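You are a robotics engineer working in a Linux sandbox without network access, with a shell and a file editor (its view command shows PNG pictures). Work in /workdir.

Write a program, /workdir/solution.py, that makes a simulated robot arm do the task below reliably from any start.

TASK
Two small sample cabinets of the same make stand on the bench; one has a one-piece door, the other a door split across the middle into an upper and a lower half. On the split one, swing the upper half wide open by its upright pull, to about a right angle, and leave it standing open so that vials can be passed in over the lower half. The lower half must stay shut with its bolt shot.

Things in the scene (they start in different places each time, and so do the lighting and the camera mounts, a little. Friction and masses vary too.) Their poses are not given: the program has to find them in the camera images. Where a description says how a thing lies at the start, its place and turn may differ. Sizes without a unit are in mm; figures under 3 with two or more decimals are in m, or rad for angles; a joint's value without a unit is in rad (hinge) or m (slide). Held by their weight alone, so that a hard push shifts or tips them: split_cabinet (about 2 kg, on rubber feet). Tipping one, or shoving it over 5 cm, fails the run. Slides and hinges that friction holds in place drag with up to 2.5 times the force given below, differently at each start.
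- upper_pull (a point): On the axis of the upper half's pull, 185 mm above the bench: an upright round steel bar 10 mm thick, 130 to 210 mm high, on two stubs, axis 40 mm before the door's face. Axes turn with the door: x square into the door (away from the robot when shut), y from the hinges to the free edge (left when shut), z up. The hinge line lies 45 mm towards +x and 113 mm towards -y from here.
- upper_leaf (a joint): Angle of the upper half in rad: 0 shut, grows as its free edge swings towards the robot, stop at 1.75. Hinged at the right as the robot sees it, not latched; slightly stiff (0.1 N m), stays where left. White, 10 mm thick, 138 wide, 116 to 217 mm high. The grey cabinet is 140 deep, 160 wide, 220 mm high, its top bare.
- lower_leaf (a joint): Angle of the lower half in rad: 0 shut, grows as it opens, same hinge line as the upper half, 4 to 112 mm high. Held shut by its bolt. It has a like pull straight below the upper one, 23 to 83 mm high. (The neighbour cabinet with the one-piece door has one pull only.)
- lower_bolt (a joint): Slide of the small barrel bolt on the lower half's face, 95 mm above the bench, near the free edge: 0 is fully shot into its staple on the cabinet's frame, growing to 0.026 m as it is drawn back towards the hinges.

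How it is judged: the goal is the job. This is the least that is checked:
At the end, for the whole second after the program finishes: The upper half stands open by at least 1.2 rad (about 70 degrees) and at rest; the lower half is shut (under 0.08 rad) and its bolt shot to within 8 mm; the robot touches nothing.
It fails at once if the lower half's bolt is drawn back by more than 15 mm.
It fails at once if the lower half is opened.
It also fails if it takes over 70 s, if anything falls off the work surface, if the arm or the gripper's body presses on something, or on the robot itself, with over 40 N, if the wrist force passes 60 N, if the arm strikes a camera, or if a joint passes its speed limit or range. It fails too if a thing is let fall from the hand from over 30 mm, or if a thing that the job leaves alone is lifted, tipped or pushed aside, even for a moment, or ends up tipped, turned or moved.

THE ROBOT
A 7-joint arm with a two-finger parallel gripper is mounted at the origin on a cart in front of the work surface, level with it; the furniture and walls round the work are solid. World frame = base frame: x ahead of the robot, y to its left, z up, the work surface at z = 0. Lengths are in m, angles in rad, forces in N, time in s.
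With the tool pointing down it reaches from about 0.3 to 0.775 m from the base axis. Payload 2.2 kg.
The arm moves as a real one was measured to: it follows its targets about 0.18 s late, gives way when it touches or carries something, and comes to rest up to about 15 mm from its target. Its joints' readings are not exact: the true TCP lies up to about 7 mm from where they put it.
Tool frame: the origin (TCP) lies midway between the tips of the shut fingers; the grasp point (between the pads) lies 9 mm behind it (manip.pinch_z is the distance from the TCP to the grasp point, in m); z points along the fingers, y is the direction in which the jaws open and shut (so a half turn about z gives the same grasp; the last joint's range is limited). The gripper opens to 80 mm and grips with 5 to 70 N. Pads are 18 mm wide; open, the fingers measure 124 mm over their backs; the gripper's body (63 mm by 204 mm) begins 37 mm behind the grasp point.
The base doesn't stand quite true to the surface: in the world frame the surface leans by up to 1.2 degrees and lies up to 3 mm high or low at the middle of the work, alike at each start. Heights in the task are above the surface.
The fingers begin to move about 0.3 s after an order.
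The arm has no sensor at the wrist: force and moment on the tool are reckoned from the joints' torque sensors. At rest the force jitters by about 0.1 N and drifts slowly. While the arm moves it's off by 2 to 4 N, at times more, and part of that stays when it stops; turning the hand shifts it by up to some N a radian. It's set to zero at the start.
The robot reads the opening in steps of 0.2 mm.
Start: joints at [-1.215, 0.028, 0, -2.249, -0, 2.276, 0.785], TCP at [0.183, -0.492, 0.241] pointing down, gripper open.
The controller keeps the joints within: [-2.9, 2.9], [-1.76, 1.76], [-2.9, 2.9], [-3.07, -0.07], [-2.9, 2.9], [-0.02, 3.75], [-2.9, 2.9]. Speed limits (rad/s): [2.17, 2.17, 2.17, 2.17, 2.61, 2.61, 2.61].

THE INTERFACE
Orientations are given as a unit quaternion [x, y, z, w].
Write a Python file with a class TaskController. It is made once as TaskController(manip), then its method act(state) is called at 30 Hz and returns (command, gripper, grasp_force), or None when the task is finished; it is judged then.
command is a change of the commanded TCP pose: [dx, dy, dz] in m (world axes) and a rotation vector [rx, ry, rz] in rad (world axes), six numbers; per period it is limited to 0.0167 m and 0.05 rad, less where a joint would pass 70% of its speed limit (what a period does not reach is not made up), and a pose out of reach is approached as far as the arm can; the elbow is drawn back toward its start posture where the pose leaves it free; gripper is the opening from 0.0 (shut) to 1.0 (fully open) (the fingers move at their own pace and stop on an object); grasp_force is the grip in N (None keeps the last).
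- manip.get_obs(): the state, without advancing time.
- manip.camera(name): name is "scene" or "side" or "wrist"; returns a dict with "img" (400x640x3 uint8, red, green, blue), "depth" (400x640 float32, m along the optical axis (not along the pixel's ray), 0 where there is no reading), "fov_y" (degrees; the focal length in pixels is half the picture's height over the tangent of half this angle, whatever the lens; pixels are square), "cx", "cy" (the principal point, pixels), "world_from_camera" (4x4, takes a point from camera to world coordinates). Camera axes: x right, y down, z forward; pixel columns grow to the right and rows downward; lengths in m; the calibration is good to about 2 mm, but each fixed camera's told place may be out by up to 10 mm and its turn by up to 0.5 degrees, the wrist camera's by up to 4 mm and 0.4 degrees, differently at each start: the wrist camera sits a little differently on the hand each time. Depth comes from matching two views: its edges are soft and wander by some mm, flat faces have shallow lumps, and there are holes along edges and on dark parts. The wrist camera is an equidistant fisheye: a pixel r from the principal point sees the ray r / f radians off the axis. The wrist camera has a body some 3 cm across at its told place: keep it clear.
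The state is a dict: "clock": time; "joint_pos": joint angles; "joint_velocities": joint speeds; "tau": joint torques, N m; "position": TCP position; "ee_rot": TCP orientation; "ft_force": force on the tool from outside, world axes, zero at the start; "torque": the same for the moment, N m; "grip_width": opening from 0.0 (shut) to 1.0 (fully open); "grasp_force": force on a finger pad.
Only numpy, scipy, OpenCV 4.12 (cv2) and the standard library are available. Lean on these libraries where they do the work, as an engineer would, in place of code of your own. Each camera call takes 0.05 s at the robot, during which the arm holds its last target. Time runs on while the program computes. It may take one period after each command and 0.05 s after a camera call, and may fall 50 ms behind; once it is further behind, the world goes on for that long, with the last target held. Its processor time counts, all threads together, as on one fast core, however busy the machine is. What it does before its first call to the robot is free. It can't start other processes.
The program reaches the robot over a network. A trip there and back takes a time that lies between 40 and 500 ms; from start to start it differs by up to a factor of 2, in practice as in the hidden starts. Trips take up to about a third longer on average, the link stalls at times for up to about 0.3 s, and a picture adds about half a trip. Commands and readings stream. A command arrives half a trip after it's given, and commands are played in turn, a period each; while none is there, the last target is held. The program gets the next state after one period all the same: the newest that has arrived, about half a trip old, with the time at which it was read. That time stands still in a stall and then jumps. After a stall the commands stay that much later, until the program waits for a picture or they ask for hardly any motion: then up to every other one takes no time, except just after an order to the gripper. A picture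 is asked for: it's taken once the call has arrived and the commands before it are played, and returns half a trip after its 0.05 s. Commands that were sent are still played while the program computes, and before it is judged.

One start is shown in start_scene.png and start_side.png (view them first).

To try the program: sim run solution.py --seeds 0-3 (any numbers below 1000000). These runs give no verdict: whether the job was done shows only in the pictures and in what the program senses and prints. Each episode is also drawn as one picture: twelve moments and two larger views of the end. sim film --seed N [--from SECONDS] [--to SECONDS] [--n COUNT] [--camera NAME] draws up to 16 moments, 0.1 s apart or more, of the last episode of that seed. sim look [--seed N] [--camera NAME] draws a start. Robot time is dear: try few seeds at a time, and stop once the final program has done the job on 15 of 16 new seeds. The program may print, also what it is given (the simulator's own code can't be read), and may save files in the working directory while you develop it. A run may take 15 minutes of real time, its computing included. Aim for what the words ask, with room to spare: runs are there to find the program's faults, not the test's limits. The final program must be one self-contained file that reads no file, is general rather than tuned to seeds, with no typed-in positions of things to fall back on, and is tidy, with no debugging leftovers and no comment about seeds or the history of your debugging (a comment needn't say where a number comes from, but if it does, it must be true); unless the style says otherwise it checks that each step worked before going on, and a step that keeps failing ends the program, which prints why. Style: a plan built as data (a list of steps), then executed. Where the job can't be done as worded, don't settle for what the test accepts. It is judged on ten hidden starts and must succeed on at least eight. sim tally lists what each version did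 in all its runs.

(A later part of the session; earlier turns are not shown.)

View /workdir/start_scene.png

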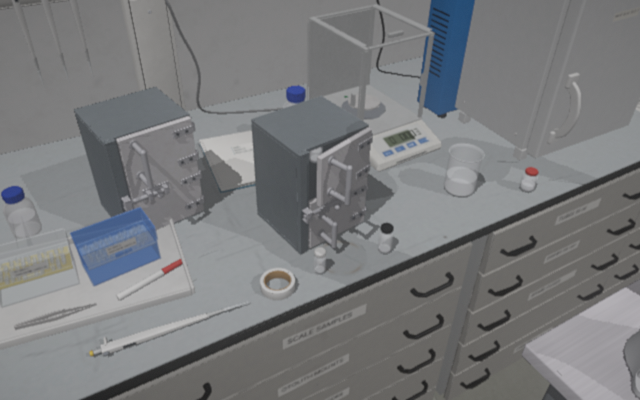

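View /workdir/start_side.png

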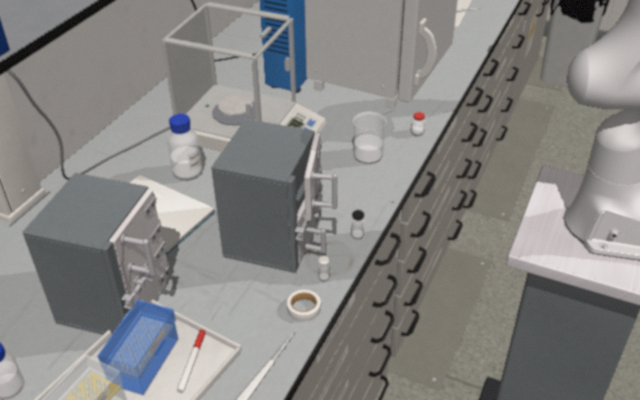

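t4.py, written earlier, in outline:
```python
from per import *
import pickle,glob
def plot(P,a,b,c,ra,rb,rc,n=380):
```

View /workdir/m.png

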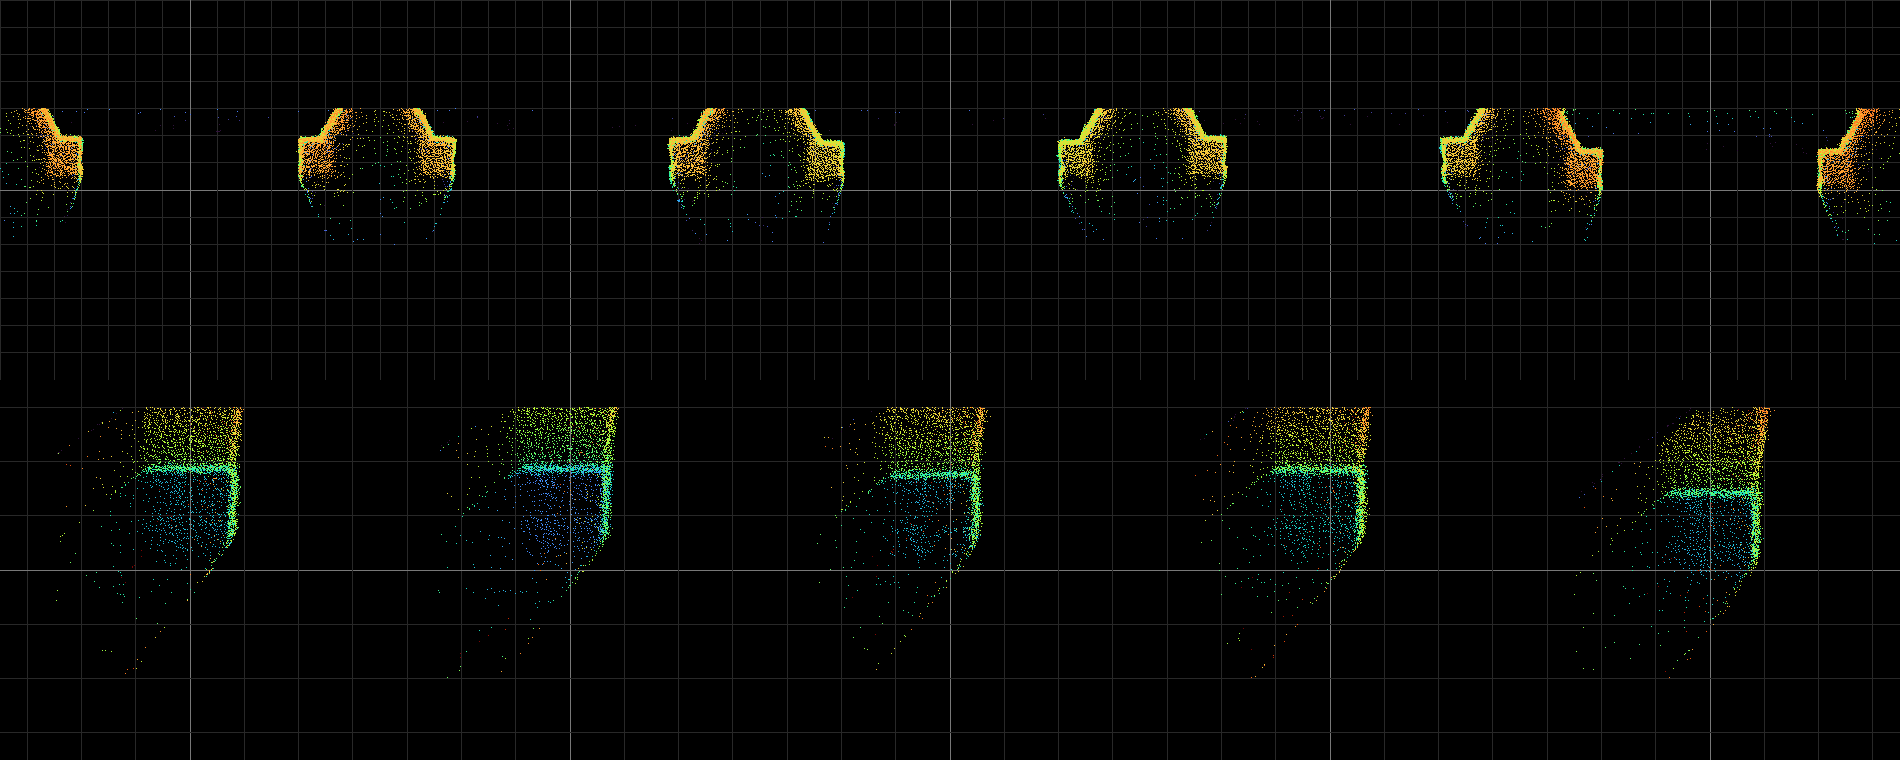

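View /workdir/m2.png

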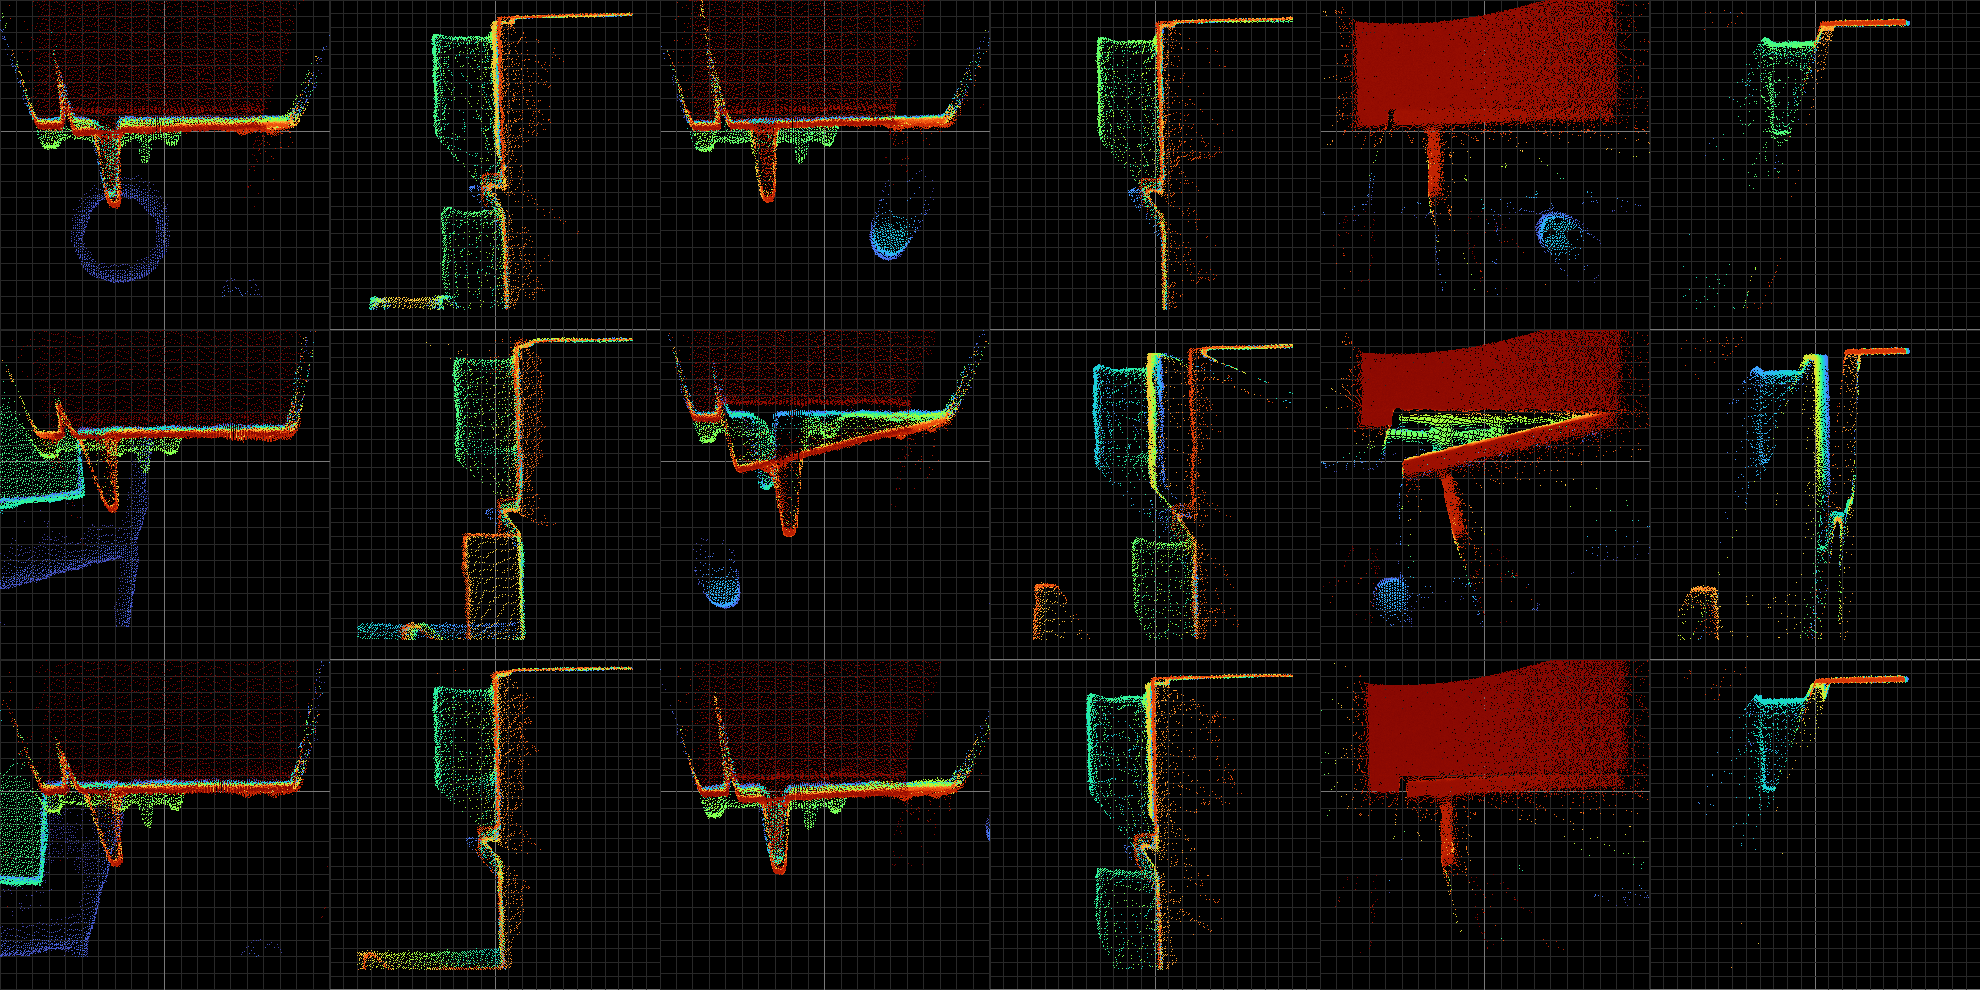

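```bash
cd /workdir; cat > t5.py <<'E'
from t4 import *
def cal(shot,st):
    P,N=surface_points(shot,True);R=Rotation.from_quat(st['ee_rot']).as_matrix();P=(P-st['position'])@R;N=N@R
    half=st['grip_width']*.04
    m=(abs(P[:,0])<.016)&(abs(abs(P[:,1])-half-.006)<.014)&(abs(P[:,2]+.011)<.013);P=P[m];N=N[m]
    x=np.median(P[N[:,0]>.85,0]);inner=N[:,1]*np.sign(P[:,1])<-.85
    yl=np.median(P[inner&(P[:,1]>0),1]);yr=np.median(P[inner&(P[:,1]<0),1]);z=np.median(P[N[:,2]<-.85,2])
    return np.array([x,(yl+yr)/2,z,(yl-yr)/2-half])*1e3,(N[:,0]>.85).sum(),inner.sum(),(N[:,2]<-.85).sum()
for f in sorted(glob.glob('data/c*.pk')):
    d=pickle.load(open(f,'rb'));print(cal(d['wrist'],d['st']))
R=[]
for f in sorted(glob.glob('data/e*.pk')):
    log,sh,F=pickle.load(open(f,'rb'));r=[];q=F[0]
    for s in sh: print('  ',cal(*s[:2]))
    for k in (1,2,4):
        P=surface_points(sh[k][0],True)[0]
        P=(P-np.r_[q[:2],0])@rot_z(q[2]);P=P[(abs(P[:,1]-.035)<.03)&(abs(P[:,0])<.1)&(P[:,2]<.235)&(P[:,2]>.17)]
        r+=[plot(P,1,0,2,(.07,-.0),(.01,-.06),(.195,.225),330),plot(P,0,2,1,(-.06,.01),(.24,.17),(0.02,.05),330)]
    R.append(np.hstack(r))
cv2.imwrite('m2.png',np.vstack(R))
E
python t5.py
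```

View /workdir/m2.png

```text
(array([  7.88022097,  -0.00452028, -18.81285636,   1.05451652]), np.int64(1083), np.int64(1012), np.int64(814))
(array([  6.59703311,  -2.85445808, -18.69578919,   0.79535169]), np.int64(1077), np.int64(981), np.int64(833))
(array([  4.90558127,  -0.24151248, -17.50566096,   8.12465859]), np.int64(1015), np.int64(814), np.int64(830))
(array([  5.63630951,   0.33253347, -18.78993071,   2.08396945]), np.int64(1098), np.int64(911), np.int64(832))
(array([  8.32635207,  -0.96530249, -14.42561711,   8.60738092]), np.int64(1167), np.int64(1311), np.int64(911))
(array([  8.05223786,  -0.19702018, -20.52893193,   2.22080361]), np.int64(835), np.int64(682), np.int64(806))
(array([  9.91836844,   0.60509215, -15.10593442,   9.41009618]), np.int64(942), np.int64(1063), np.int64(933))
(array([  7.8299226 ,  -5.04420378, -18.50224678,   4.96783285]), np.int64(958), np.int64(832), np.int64(626))
   (array([  7.83004352,  -3.40676668, -18.8131711 ,   4.69360517]), np.int64(828), np.int64(842), np.int64(822))
   (array([  7.84983846,  -3.55984616, -18.82144223,   4.53685541]), np.int64(892), np.int64(961), np.int64(730))
   (array([  7.90580977,  -0.09905266, -18.7741627 ,   8.67764472]), np.int64(1180), np.int64(602), np.int64(870))
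   (array([  7.89520647,  -0.0326586 , -18.73915679,   8.58638967]), np.int64(1239), np.int64(655), np.int64(908))
   (array([  7.9516383 ,   0.09103229, -18.78672164,   8.87616979]), np.int64(1254), np.int64(604), np.int64(876))
   (array([  5.47863748,  -1.60524341, -18.25890204,   5.00259536]), np.int64(913), np.int64(840), np.int64(792))
   (array([  5.55051363,  -1.83199948, -18.95494005,   4.57971175]), np.int64(881), np.int64(799), np.int64(665))
   (array([  5.69558463,   1.46638421, -18.8316927 ,   8.62607393]), np.int64(841), np.int64(479), np.int64(666))
   (array([  5.611558  ,   1.28927697, -18.75212767,   8.73537506]), np.int64(865), np.int64(476), np.int64(644))
   (array([  5.69415708,   0.95934386, -18.76490193,   8.32817622]), np.int64(906), np.int64(479), np.int64(474))
   (array([  7.84129885,   1.67260067, -19.98033298,   1.13960565]), np.int64(859), np.int64(627), np.int64(783))
   (array([  7.98650697,   0.15551648, -20.47609178,   1.96274413]), np.int64(850), np.int64(605), np.int64(804))
   (array([  8.07593325,  -2.49147745, -20.52963934,   4.69276255]), np.int64(990), np.int64(463), np.int64(788))
   (array([  8.12472821,  -2.46415904, -20.55856192,   4.54948008]), np.int64(1087), np.int64(468), np.int64(845))
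   (array([  8.18571938,  -2.21110185, -20.46701521,   4.70887262]), np.int64(970), np.int64(463), np.int64(862))
```

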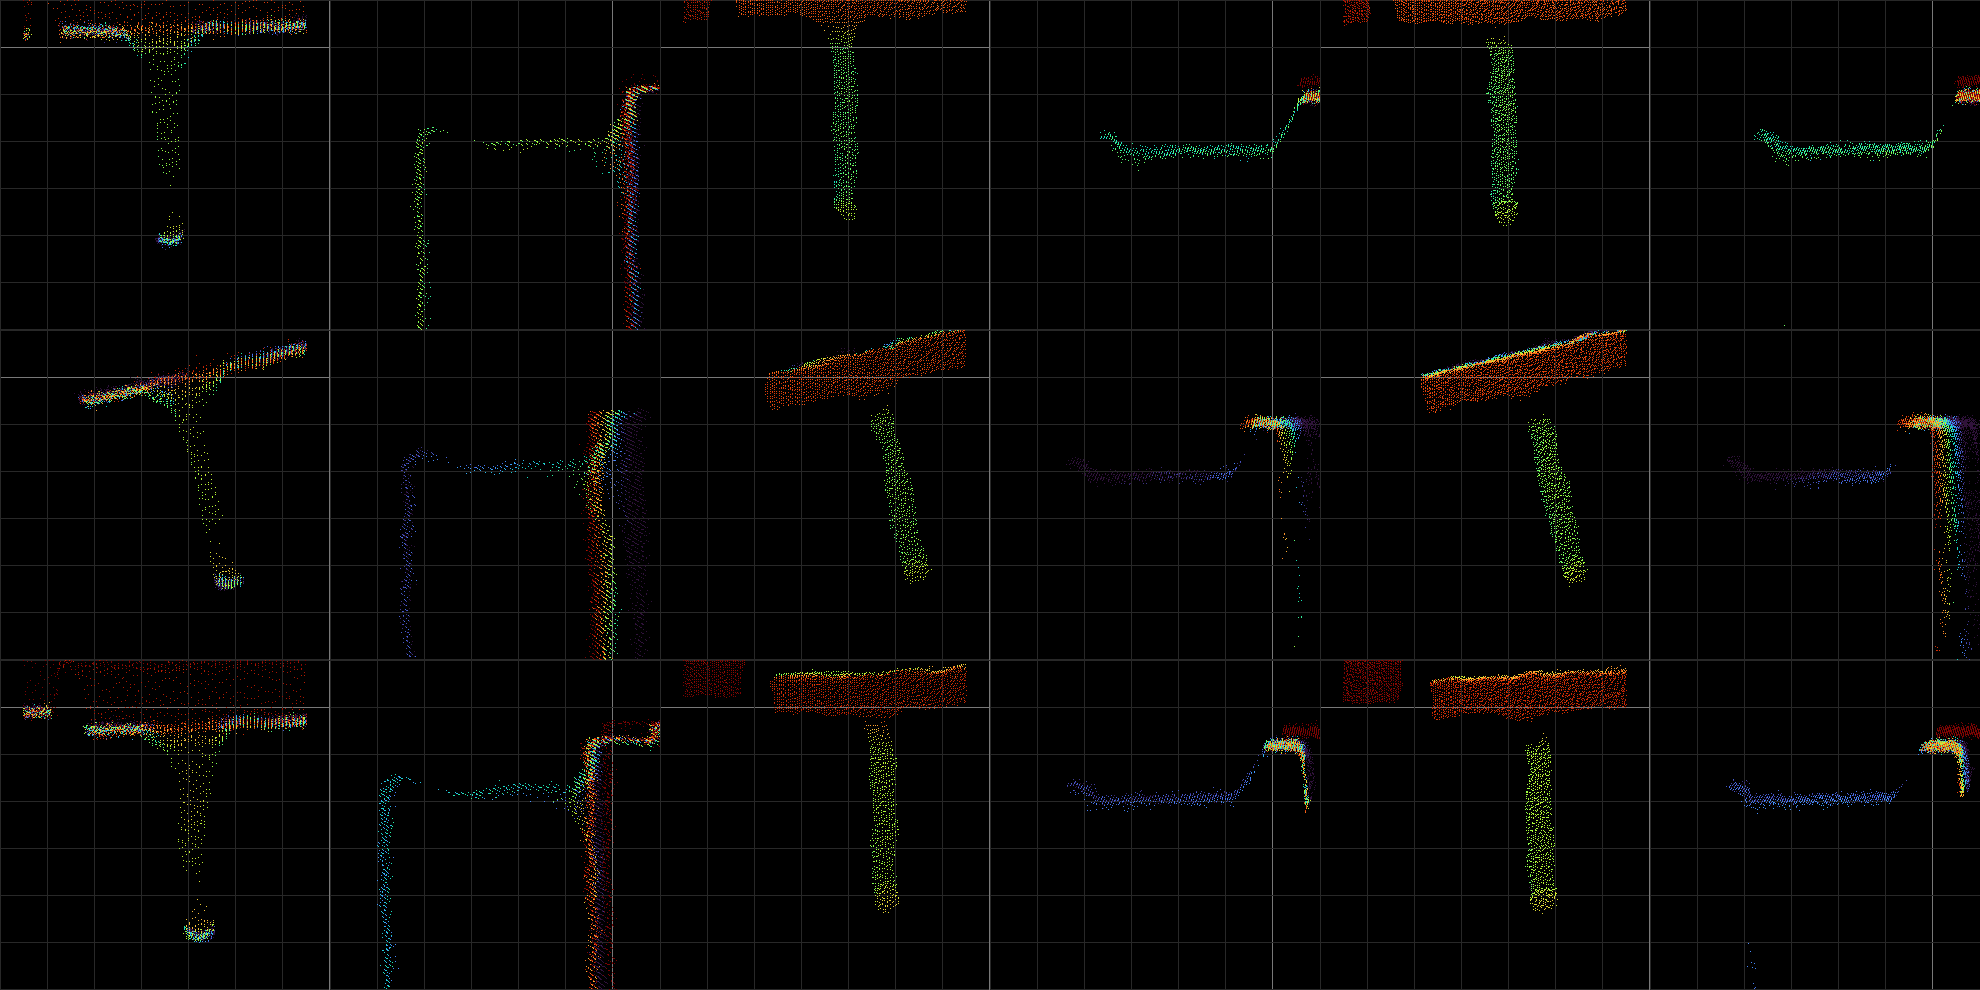

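```bash
cd /workdir; cat > solution.py <<'E'
"""Swing the upper half of the split cabinet door open to a right angle.

The fixed cameras find both cabinets. The wrist camera tells the split one by its second pull and
measures the door. The hand pinches the upper pull from above and carries it round the hinge line.

Local frames have x into the door, y towards its free edge and z up. A hand pose is
(x, y, z, yaw, pitch): at pitch 0 the fingers point down, and yaw is the heading of the side that
carries the camera.
"""
from collections import Counter
from dataclasses import dataclass
from typing import Callable

import cv2
import numpy as np
from scipy.optimize import least_squares
from scipy.spatial.transform import Rotation

RATE = 30                                   # commands per second
LAST_RETRY_TIME = 48.0                      # a retry begun later could not finish in time
MAX_TRIES = 3

# The cabinets.
BOX_DEPTH, BOX_WIDTH, BOX_HEIGHT = 0.140, 0.160, 0.220
PULL_STANDOFF, PULL_THICKNESS = 0.040, 0.010
PULL_TO_HINGE = np.array([0.045, -0.113])
FACE_TO_HINGE = PULL_TO_HINGE[0] - PULL_STANDOFF

# The hand.
FULL_OPENING = 0.080
PAD_SIDE_X, PAD_BACK_Z = 0.008, -0.018      # faces of a finger pad, in the tool frame
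READY_OPENING = 0.036                       # clears the pull without reaching past the cabinet
GRIP_FORCE = 12.0

# The job. Heights are above the bench.
GRASP_HEIGHT = 0.195                        # keeps the gripper's body above the cabinets' tops
HOVER_HEIGHT = 0.250
TRAVEL_HEIGHT, TRAVEL_RADIUS = 0.330, 0.360
VIEW_HEIGHT, VIEW_PITCH, VIEW_REACH = 0.270, 0.45, 0.720
VIEW_OFFSET = np.array([-0.110, 0.020])     # from the middle of a cabinet's front
OPEN_ANGLE, LEAST_OPEN_ANGLE, SHUT_ANGLE = np.pi / 2, 1.3, 0.08
SWING_SPEED = 0.32                          # rad/s at most
SWING_FORCE_LIMIT = 20.0                    # well above the drift of the force reading


class StepFailed(Exception):
    """A step did not have the effect it should."""


def require(condition, reason):
    if not condition:
        raise StepFailed(reason)


def turn(angle):
    """Matrix of a turn in the plane."""
    return np.array([[np.cos(angle), -np.sin(angle)], [np.sin(angle), np.cos(angle)]])


# ---------------------------------------------------------------------------------- perception

@dataclass
class Cloud:
    points: np.ndarray
    normals: np.ndarray

    @classmethod
    def from_shot(cls, shot, fisheye=False):
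        """The surfaces in a depth picture, without the smears that trail behind edges."""
        depth = np.where(shot["depth"] > 0, shot["depth"], np.nan)
        rows, cols = np.indices(depth.shape, dtype=np.float32)
        focal = depth.shape[0] / 2 / np.tan(np.radians(shot["fov_y"]) / 2)
        x, y = (cols - shot["cx"]) / focal, (rows - shot["cy"]) / focal
        if fisheye:
            off_axis = np.hypot(x, y) + 1e-9
            stretch = np.tan(off_axis) / off_axis
            x, y = x * stretch, y * stretch
        grid = np.dstack([x * depth, y * depth, depth]).astype(np.float32)
        normals = np.cross(grid[4:, 2:-2] - grid[:-4, 2:-2], grid[2:-2, 4:] - grid[2:-2, :-4])
        points, normals = grid[2:-2, 2:-2].reshape(-1, 3), normals.reshape(-1, 3)
        normals /= np.linalg.norm(normals, axis=1, keepdims=True) + 1e-12
        facing = -np.einsum("ij,ij->i", normals, points) > 0.25 * np.linalg.norm(points, axis=1)
        rotation, origin = shot["world_from_camera"][:3, :3], shot["world_from_camera"][:3, 3]
        return cls(points[facing] @ rotation.T + origin, normals[facing] @ rotation.T)

    def __len__(self):
        return len(self.points)

    def __getitem__(self, mask):
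        return Cloud(self.points[mask], self.normals[mask])

    def in_frame(self, origin, rotation):
        return Cloud((self.points - origin) @ rotation, self.normals @ rotation)

    def local(self, xy, yaw, z=0.0):
        return self.in_frame(np.r_[xy, z], Rotation.from_euler("z", yaw).as_matrix())

    def within(self, x, y, z):
        low, high = np.transpose([x, y, z])
        return self[((self.points > low) & (self.points < high)).all(axis=1)]


@dataclass
class Door:
    hinge: np.ndarray       # (x, y) of the hinge line
    shut_yaw: float         # heading of the lower half
    yaw: float              # heading of the upper half
    bench_z: float

    def pull_at(self, yaw):
        return self.hinge - turn(yaw) @ PULL_TO_HINGE

    def hand_pose(self, yaw, height):
        """The hand over the pull, with its jaws along the door."""
        return np.r_[self.pull_at(yaw), self.bench_z + height, yaw, 0.0]


def find_cabinet_fronts(shots):
    """(middle of the front, yaw) of up to two cabinets, found by their flat tops."""
    cell, size = 0.005, 400
    reach = (-cell * size / 2, cell * size / 2)
    clouds = [Cloud.from_shot(shot).within(reach, reach, (0.06, 0.245)) for shot in shots]
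    cloud = Cloud(np.vstack([c.points for c in clouds]), np.vstack([c.normals for c in clouds]))
    tops = cloud.points[(cloud.points[:, 2] > BOX_HEIGHT - 0.025) & (cloud.normals[:, 2] > 0.85)]
    walls = cloud[(cloud.points[:, 2] < BOX_HEIGHT - 0.01) & (np.abs(cloud.normals[:, 2]) < 0.4)]
    grid = np.zeros((size, size), np.float32)           # columns along x, rows along y
    cols, rows = (tops[:, :2] / cell + size / 2).astype(int).T
    grid[rows, cols] = 1
    grid = cv2.morphologyEx(grid, cv2.MORPH_CLOSE, np.ones((2, 2)))
    fronts = []
    for _ in range(2):
        _, cover, _, peak = cv2.minMaxLoc(cv2.blur(grid, (27, 27)))
        if cover < 0.4:
            break
        centre, yaw = fit_box(walls, (np.array(peak) + 0.5 - size / 2) * cell)
        fronts.append((centre - turn(yaw) @ [BOX_DEPTH / 2, 0], yaw))
        footprint = (np.array([BOX_DEPTH, BOX_WIDTH]) + 0.02) / cell
        corners = cv2.boxPoints((tuple(centre / cell + size / 2), tuple(footprint), np.degrees(yaw)))
        cv2.fillConvexPoly(grid, corners.astype(np.int32), 0)
    return fronts


def fit_box(walls, centre):
    """Centre and yaw of the cabinet-sized box that fits the upright surfaces round `centre`."""
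    spokes = walls.points[:, :2] - centre
    own = walls[(np.linalg.norm(spokes, axis=1) < 0.125)
                & (np.einsum("ij,ij->i", spokes, walls.normals[:, :2]) > 0.04)][::3]
    require(len(own) > 50, "a cabinet's walls are not in sight")
    headings = np.arctan2(own.normals[:, 1], own.normals[:, 0])
    yaw = np.angle(np.exp(4j * headings).sum()) / 4     # the walls repeat every quarter turn

    def misfit(p):
        outside = np.abs((own.points[:, :2] - p[:2]) @ turn(p[2])) - [BOX_DEPTH / 2, BOX_WIDTH / 2]
        return np.r_[outside.max(axis=1), 0.3 * (p[:2] - centre)]

    fit = least_squares(misfit, np.r_[centre, yaw], loss="cauchy", f_scale=0.004).x
    return fit[:2], fit[2]


def mount_correction(cloud, opening):
    """Shift, in the tool frame, that puts the finger pads in `cloud` where they really are."""
    half = opening / 2
    pads = cloud.within((-0.016, 0.016), (-half - 0.02, half + 0.02), (-0.024, 0.002))
    (x, y, z), (nx, ny, nz) = pads.points.T, pads.normals.T
    inner = np.abs(np.abs(y) - half) < 0.006
    faces = [x[nx > 0.85], y[inner & (ny < -0.85)], y[inner & (ny > 0.85)], z[nz < -0.85]]
    require(min(map(len, faces)) > 20, "the wrist camera does not see the finger pads")
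    side, left, right, back = map(np.median, faces)
    return np.array([PAD_SIDE_X - side, -(left + right) / 2, PAD_BACK_Z - back])


def bench_height(cloud, front, yaw):
    """World z of the bench under a cabinet, from the height of its top."""
    top = cloud.local(front, yaw).within((0.03, 0.11), (-0.05, 0.05), (0.19, 0.26))
    top = top[top.normals[:, 2] > 0.8]
    require(len(top) > 50, "the cabinet's top is not in sight")
    return np.median(top.points[:, 2]) - BOX_HEIGHT


def fit_face(cloud, heights):
    """(x at y = 0, yaw) of the door face in a band of heights, in a cabinet's frame."""
    face = cloud.within((-0.10, 0.04), (-0.06, 0.04), heights)
    face = face[face.normals[:, 0] < -0.7][::2]
    require(len(face) > 100, "the door's face is not in sight")
    x, y, z = face.points.T
    slope = np.median(-face.normals[:, 1] / face.normals[:, 0])
    terms = np.c_[np.ones_like(y), y, z - heights[1]]
    fit = least_squares(lambda p: terms @ p - x, [np.median(x - slope * y), slope, 0.0],
                        loss="cauchy", f_scale=0.001).x
    return fit[0], -np.arctan(fit[1])


def measure_door(cloud, front, yaw):
    """The door of the cabinet that stands roughly at (front, yaw), from a view of its front."""
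    bench_z = bench_height(cloud, front, yaw)
    cabinet = cloud.local(front, yaw, bench_z)
    face_x, upper_turn = fit_face(cabinet, (0.135, 0.205))
    _, lower_turn = fit_face(cabinet, (0.015, 0.085))
    on_face, upper_yaw = front + turn(yaw) @ [face_x, 0], yaw + upper_turn
    bar = cloud.local(on_face, upper_yaw, bench_z).within((-0.052, -0.034), (0, 0.08), (0.14, 0.20))
    require(len(bar) > 30, "the upper pull is not in sight")
    pull = np.array([-PULL_STANDOFF, np.median(bar.points[:, 1])])
    hinge = on_face + turn(upper_yaw) @ (pull + PULL_TO_HINGE)
    return Door(hinge, yaw + lower_turn, upper_yaw, bench_z)


def has_lower_pull(cloud, door):
    """Whether a thin upright bar stands free where a lower half has its pull."""
    around = cloud.local(door.pull_at(door.shut_yaw), door.shut_yaw, door.bench_z)
    _, _, z = xyz = around.within((-0.024, 0.012), (-0.024, 0.024), (0.030, 0.085)).points.T
    on_axis = np.hypot(*xyz[:2]) < 0.011
    per_slice, _ = np.histogram(z[on_axis], bins=5, range=(0.030, 0.080))
    upper_end = z > 0.060                               # above the vials that may stand beside it
    return (per_slice[-1] >= 5 and np.count_nonzero(per_slice >= 5) >= 4
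            and on_axis[upper_end].mean() > 0.7)


def refine_from_above(cloud, door):
    """The door, shifted so that its pull is at the tip of the upper stub as seen from above."""
    near = cloud.local(door.pull_at(door.yaw), door.yaw, door.bench_z)
    stub = near.within((-0.020, 0.022), (-0.020, 0.020), (0.194, 0.218)).points
    require(len(stub) > 100, "the pull is not in sight from above")
    tip_x = np.percentile(stub[:, 0], 2)
    tip_y = np.median(stub[stub[:, 0] < tip_x + 0.015, 1])
    require(np.hypot(tip_x, tip_y) < 0.016, "the pull is not where the front view put it")
    return Door(door.hinge + turn(door.yaw) @ [tip_x, tip_y], door.shut_yaw, door.yaw, door.bench_z)


def leaf_opening(cloud, door, heights):
    """Angle by which the leaf in a band of heights stands open, from its bearing off the hinge."""
    leaf = cloud.local(door.hinge, door.shut_yaw, door.bench_z)
    leaf = leaf.within((-0.13, 0.012), (-0.03, 0.13), heights)
    x, y, _ = leaf.points.T
    radius, bearing = np.hypot(x, y), np.arctan2(-x, y)
    side = np.sign(leaf.normals[:, 0] * -y + leaf.normals[:, 1] * x)    # outer face +1, inner -1
    on_leaf = (radius > 0.05) & (radius < 0.125) & (np.abs(leaf.normals[:, 2]) < 0.5)
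    require(np.count_nonzero(on_leaf) > 50, "a half of the door is not in sight")
    return np.median((bearing - side * FACE_TO_HINGE / radius)[on_leaf])


def free_opening(cloud, door):
    """The widest opening, up to the one aimed for, that keeps pull and fingers off other things."""
    others = cloud.local(door.hinge, door.shut_yaw, door.bench_z)
    others = others.within((-0.2, 0.0), (-0.1, -0.015), (0.11, 0.235))      # beyond the hinge side
    angles = np.linspace(LEAST_OPEN_ANGLE, OPEN_ANGLE, 15)
    for reached, angle in zip(angles, angles[1:]):
        by_pull = others.local(-turn(angle) @ PULL_TO_HINGE, angle)
        if len(by_pull.within((-0.020, 0.045), (-0.048, 0.048), (0, 1))) > 15:
            return reached
    return OPEN_ANGLE


# -------------------------------------------------------------------------------------- motion

def attitude(pose):
    return Rotation.from_euler("ZYX", [pose[3], pose[4], np.pi])


def eased(duration):
    """Shares of the way, one per period, that start and stop gently."""
    count = int(np.ceil(max(duration, 0.3) * RATE))
    return (1 - np.cos(np.pi * np.arange(1, count + 1) / count)) / 2


class Arm:
    """Motions and pictures. The generators yield one command per period."""

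    def __init__(self, manip):
        self.manip = manip
        self.state = manip.get_obs()
        heading = self.rotation[:, 0]
        self.target = np.r_[self.position, np.arctan2(heading[1], heading[0]), 0.0]
        self.opening = FULL_OPENING
        self.mount_shift = np.zeros(3)      # correction of the wrist camera's place, camera frame

    @property
    def position(self):
        return np.asarray(self.state["position"])

    @property
    def rotation(self):
        return Rotation.from_quat(self.state["ee_rot"]).as_matrix()

    @property
    def width(self):
        return self.state["grip_width"] * FULL_OPENING

    def command(self, pose):
        change = np.r_[pose[:3] - self.target[:3],
                       (attitude(pose) * attitude(self.target).inv()).as_rotvec()]
        self.target = pose
        return change, self.opening / FULL_OPENING, GRIP_FORCE

    def glide(self, goal, speed=0.3, turn_rate=1.3):
        start, way = self.target, goal - self.target
        duration = max(np.linalg.norm(way[:3]) / speed, np.linalg.norm(way[3:]) / turn_rate)
        for share in eased(duration * np.pi / 2):
            yield self.command(start + share * way)

    def come_to_rest(self):
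        """Wait until every command sent has been played and arm and fingers stand still."""
        self.manip.camera("wrist")          # returns only once the commands before it are played
        yield self.command(self.target)
        mark = self.state
        for _ in range(3 * RATE):
            yield self.command(self.target)
            if (np.linalg.norm(self.position - mark["position"]) > 0.0004
                    or abs(self.state["grip_width"] - mark["grip_width"]) > 0.006):
                mark = self.state
            elif self.state["clock"] - mark["clock"] > 0.2:
                return

    def settle_at(self, goal, tolerance, rounds=4):
        """Nudge the target until the hand rests at `goal`; returns the distance left."""
        yield from self.come_to_rest()
        for _ in range(rounds):
            error = goal[:3] - self.position
            if np.linalg.norm(error * [1, 1, 0.5]) < tolerance:
                break
            yield from self.glide(self.target + np.r_[error, 0, 0], speed=0.05)
            yield from self.come_to_rest()
        return np.linalg.norm(goal[:3] - self.position)

    def set_opening(self, opening):
        self.opening = opening
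        for _ in range(RATE // 2):
            yield self.command(self.target)
        yield from self.come_to_rest()

    def calibrate_camera(self):
        shot = self.manip.camera("wrist")
        in_tool = Cloud.from_shot(shot, fisheye=True).in_frame(self.position, self.rotation)
        shift = self.rotation @ mount_correction(in_tool, self.width)
        self.mount_shift = shot["world_from_camera"][:3, :3].T @ shift

    def look(self):
        """Come to rest and return what the wrist camera sees."""
        yield from self.come_to_rest()
        shot = self.manip.camera("wrist")
        cloud = Cloud.from_shot(shot, fisheye=True)
        cloud.points += shot["world_from_camera"][:3, :3] @ self.mount_shift
        return cloud


# ---------------------------------------------------------------------------------------- task

@dataclass
class Step:
    name: str
    run: Callable           # generator of commands; raises StepFailed if its check fails
    retry_from: str         # name of the step to go back to then


class TaskController:
    def __init__(self, manip):
        self.arm = Arm(manip)
        self.fronts = []
        self.door = None
        self.goal_angle = OPEN_ANGLE
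        plan = [
            Step("survey", self.survey, retry_from="survey"),
            Step("travel", self.travel, retry_from="travel"),
            Step("identify", self.identify, retry_from="identify"),
            Step("hover", self.hover, retry_from="hover"),
            Step("descend", self.descend, retry_from="hover"),
            Step("grip", self.grip, retry_from="hover"),
            Step("swing", self.swing, retry_from="hover"),
            Step("withdraw", self.withdraw, retry_from="withdraw"),
            Step("inspect", self.inspect, retry_from="hover"),
        ]
        self.commands = self.execute(plan)

    def act(self, state):
        self.arm.state = state
        return next(self.commands, None)

    def execute(self, plan):
        names = [step.name for step in plan]
        failures, index = Counter(), 0
        while index < len(plan):
            step = plan[index]
            try:
                yield from step.run()
                index += 1
            except StepFailed as failure:
                print(f"{step.name} failed: {failure}")
                failures[step.name] += 1
                yield from self.let_go_and_rise()
                if failures[step.name] >= MAX_TRIES:
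                    print(f"giving up: {step.name} keeps failing")
                    return
                if self.arm.state["clock"] > LAST_RETRY_TIME:
                    print("giving up: no time is left for another try")
                    return
                index = names.index(step.retry_from)

    def survey(self):
        """Calibrate the wrist camera on the fingers and find both cabinets, nearest first."""
        yield self.arm.command(self.arm.target)
        self.arm.calibrate_camera()
        fronts = find_cabinet_fronts([self.arm.manip.camera(name) for name in ("scene", "side")])
        require(len(fronts) == 2, f"found {len(fronts)} cabinets, not two")
        self.fronts = sorted(fronts, key=lambda front: np.linalg.norm(front[0]))

    def travel(self):
        """Swing round close to the base, clear of the bench, turning the camera to the robot."""
        arm = self.arm
        front, yaw = self.fronts[0]
        start = arm.target
        first = np.r_[np.hypot(*start[:2]), np.arctan2(start[1], start[0]), start[2:4]]
        last = np.array([TRAVEL_RADIUS, np.arctan2(front[1], front[0]), TRAVEL_HEIGHT, yaw + np.pi])
        for share in eased(5.0):
            drawn_in = np.sin(min(2.5 * share, 1) * np.pi / 2)
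            radius, bearing, z, heading = first + (last - first) * [drawn_in, share, drawn_in, share]
            yield arm.command(np.r_[turn(bearing) @ [radius, 0], z, heading, 0.0])
        yield from arm.come_to_rest()
        require(np.linalg.norm(arm.position - arm.target[:3]) < 0.03, "the arm did not arrive")

    def identify(self):
        """Look at the cabinets' fronts until one shows a lower pull."""
        for front, yaw in self.fronts:
            place = front + turn(yaw) @ VIEW_OFFSET
            place *= min(1, VIEW_REACH / np.linalg.norm(place))
            yield from self.arm.glide(np.r_[place, VIEW_HEIGHT, yaw + np.pi, VIEW_PITCH])
            cloud = yield from self.arm.look()
            try:
                door = measure_door(cloud, front, yaw)
            except StepFailed as failure:
                print(f"passing over a cabinet: {failure}")
                continue
            if has_lower_pull(cloud, door):
                self.door, self.goal_angle = door, free_opening(cloud, door)
                yield from self.arm.glide(door.hand_pose(door.yaw, VIEW_HEIGHT), turn_rate=1.5)
                return
        raise StepFailed("neither cabinet shows a lower pull")

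    def hover(self):
        """Place the pull exactly, from the posture in which it will be gripped."""
        self.arm.opening = READY_OPENING
        yield from self.arm.glide(self.door.hand_pose(self.door.yaw, HOVER_HEIGHT), speed=0.1)
        self.door = refine_from_above((yield from self.arm.look()), self.door)

    def descend(self):
        arm = self.arm
        goal = self.door.hand_pose(self.door.yaw, GRASP_HEIGHT - arm.manip.pinch_z)
        above = goal + np.r_[arm.target[:2] - arm.position[:2], 0, 0, 0]    # allow for the arm's lag
        above[2] = arm.target[2]
        yield from arm.glide(above, speed=0.05)
        yield from arm.glide(np.r_[above[:2], goal[2:]], speed=0.07)
        miss = yield from arm.settle_at(goal, tolerance=0.0015)
        require(miss < 0.005, f"the fingers rest {miss * 1000:.0f} mm from the pull")

    def grip(self):
        yield from self.arm.set_opening(0.0)
        require(self.holds_pull(), f"the fingers closed to {self.arm.width * 1000:.0f} mm")

    def swing(self):
        """Carry the pull round the hinge line, turning the hand with the door."""
        arm, door = self.arm, self.door
        start_yaw, start_force = door.yaw, np.array(arm.state["ft_force"])
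        sweep = door.shut_yaw + self.goal_angle - start_yaw
        offset = arm.target - door.hand_pose(start_yaw, 0.0)
        for share in eased(abs(sweep) / SWING_SPEED * np.pi / 2):
            yield arm.command(door.hand_pose(start_yaw + share * sweep, 0.0) + offset)
            require(self.holds_pull(), "the pull slipped from the fingers")
            door.yaw = self.yaw_from_hand()
            require(np.linalg.norm(arm.state["ft_force"] - start_force) < SWING_FORCE_LIMIT,
                    "the door resists")
        yield from arm.come_to_rest()
        door.yaw = self.yaw_from_hand()

    def withdraw(self):
        yield from self.let_go_and_rise()
        yield from self.arm.come_to_rest()
        require(self.arm.position[2] > self.door.bench_z + BOX_HEIGHT + 0.015,
                "the hand is not clear of the door")

    def inspect(self):
        """Check from above how both halves stand."""
        cloud = yield from self.arm.look()
        upper = leaf_opening(cloud, self.door, (0.135, 0.205))
        lower = leaf_opening(cloud, self.door, (0.015, 0.085))
        self.door.yaw = self.door.shut_yaw + upper
        require(upper > self.goal_angle - 0.1, f"the upper half is open by only {upper:.2f} rad")
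        require(abs(lower) < SHUT_ANGLE, f"the lower half seems to stand at {lower:.2f} rad")
        print(f"done: the upper half stands at {upper:.2f} rad, the lower at {lower:.2f} rad")

    def let_go_and_rise(self):
        arm = self.arm
        if self.door is None:
            return
        yield from arm.set_opening(READY_OPENING)
        yield from arm.glide(np.r_[arm.target[:2], self.door.bench_z + HOVER_HEIGHT, arm.target[3:]],
                             speed=0.08)

    def holds_pull(self):
        return abs(self.arm.width - PULL_THICKNESS) < 0.004

    def yaw_from_hand(self):
        """Heading of the upper half, given that the hand is on its pull."""
        to_hinge = complex(*(self.door.hinge - self.arm.position[:2]))
        return np.angle(to_hinge / complex(*PULL_TO_HINGE))
E
cat > t6.py <<'E'
from solution import *
import pickle,glob,time
for f in sorted(glob.glob('data/c*.pk')):
    d=pickle.load(open(f,'rb'));st=d['st'];t=time.process_time()
    c=Cloud.from_shot(d['wrist'],True).in_frame(st['position'],Rotation.from_quat(st['ee_rot']).as_matrix())
    print((mount_correction(c,.08)*1e3).round(1),[np.r_[a,b].round(3) for a,b in find_cabinet_fronts([d['scene'],d['side']])],time.process_time()-t)
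for f in sorted(glob.glob('data/e*.pk')):
    log,sh,F=pickle.load(open(f,'rb'))
    def cl(k):
        shot,st,_=sh[k];R=Rotation.from_quat(st['ee_rot']).as_matrix();c=Cloud.from_shot(shot,True)
        m=mount_correction(c.in_frame(st['position'],R),st['grip_width']*.08);c.points+=R@m;print('   m',(m*1e3).round(1));return c
    for k,q in((0,F[1]),(1,F[0])):
        c=cl(k);d=measure_door(c,q[:2],q[2]);print(d,has_lower_pull(c,d),free_opening(c,d),leaf_opening(c,d,(.135,.205)),leaf_opening(c,d,(.015,.085)))
    for k in(2,4):print(((refine_from_above(cl(k),d).hinge-d.hinge)*1e3).round(1))
E
python t6.py
```

```text
[ 0.1 -0.1  0.8] [array([ 0.53 ,  0.219, -0.151]), array([0.518, 0.459, 0.413])] 1.5560271069999998
[1.4 2.7 0.7] [array([ 0.551,  0.225, -0.047]), array([0.512, 0.406, 0.307])] 1.1660803700000004
[ 3.1 -0.5 -0.5] [array([ 0.568,  0.439, -0.207]), array([ 0.507,  0.232, -0.089])] 0.6855107689999995
[ 2.4 -1.5  0.8] [array([0.644, 0.553, 0.003]), array([0.534, 0.289, 0.284])] 0.6123423849999998
[-0.3 -0.1 -3.6] [array([ 0.508,  0.45 , -0.173]), array([0.541, 0.204, 0.221])] 0.548731772
[-0.1 -1.4  2.5] [array([0.684, 0.535, 0.135]), array([0.45 , 0.284, 0.402])] 0.8050368369999994
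[-1.9 -1.2 -2.9] [array([ 0.537,  0.25 , -0.186]), array([ 0.478,  0.492, -0.064])] 0.7189205100000002
[0.2 1.2 0.5] [array([0.548, 0.211, 0.129]), array([ 0.529,  0.435, -0.058])] 0.8932695499999994
   m [0.2 0.  0.8]
Door(hinge=array([0.55860377, 0.38873989]), shut_yaw=np.float64(0.40628885289401234), yaw=np.float64(0.44435320197105127), bench_z=np.float64(0.00748295678629371)) True 1.5707963267948966 0.028188067107898805 -0.037284615191540305
   m [0.2 0.  0.8]
Door(hinge=array([0.52935313, 0.14093337]), shut_yaw=np.float64(-0.1399652233218671), yaw=np.float64(-0.13383518134553), bench_z=np.float64(0.003768935957817854)) False 1.5707963267948966 -0.0006126733858619754 -0.025533535604107233
   m [ 0.1 -0.4  0.8]
[ 0.  -3.5]
   m [ 0.  -0.3  0.8]
[-0.8 -2.9]
   m [ 2.5 -1.9  0.3]
Door(hinge=array([0.66322787, 0.47029716]), shut_yaw=np.float64(0.010934623239118833), yaw=np.float64(0.008465654777720273), bench_z=np.float64(0.011001066651002839)) False 1.5707963267948966 -0.011096713605677724 -0.04510004598865453
   m [ 2.4 -1.7  1. ]
Door(hinge=array([0.5823079 , 0.22107757]), shut_yaw=np.float64(0.286655674380936), yaw=np.float64(0.5276487934973374), bench_z=np.float64(0.0052259851769075605)) True 1.5707963267948966 0.2348155467326654 -0.037124746858045996
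   m [ 2.3 -1.4  0.8]
[ 2.  -3.8]
   m [ 2.3 -1.3  0.8]
[ 1.6 -3.5]
   m [ 0.2 -1.6  2. ]
Door(hinge=array([0.70215802, 0.45264296]), shut_yaw=np.float64(0.13922658831662002), yaw=np.float64(0.1440134247052543), bench_z=np.float64(0.01132248052174284)) False 1.3 -0.005529885574878109 -0.04380978531920328
   m [ 0.  -1.2  2.5]
Door(hinge=array([0.48965483, 0.20891115]), shut_yaw=np.float64(0.4227909289299883), yaw=np.float64(0.4506441316737624), bench_z=np.float64(0.005820964526273481)) True 1.5707963267948966 0.018104851958599608 -0.04630324489103801
   m [-0.1 -0.9  2.5]
[ 1.9 -2.9]
   m [-0.2 -1.1  2.5]
[ 1.5 -2.1]
```

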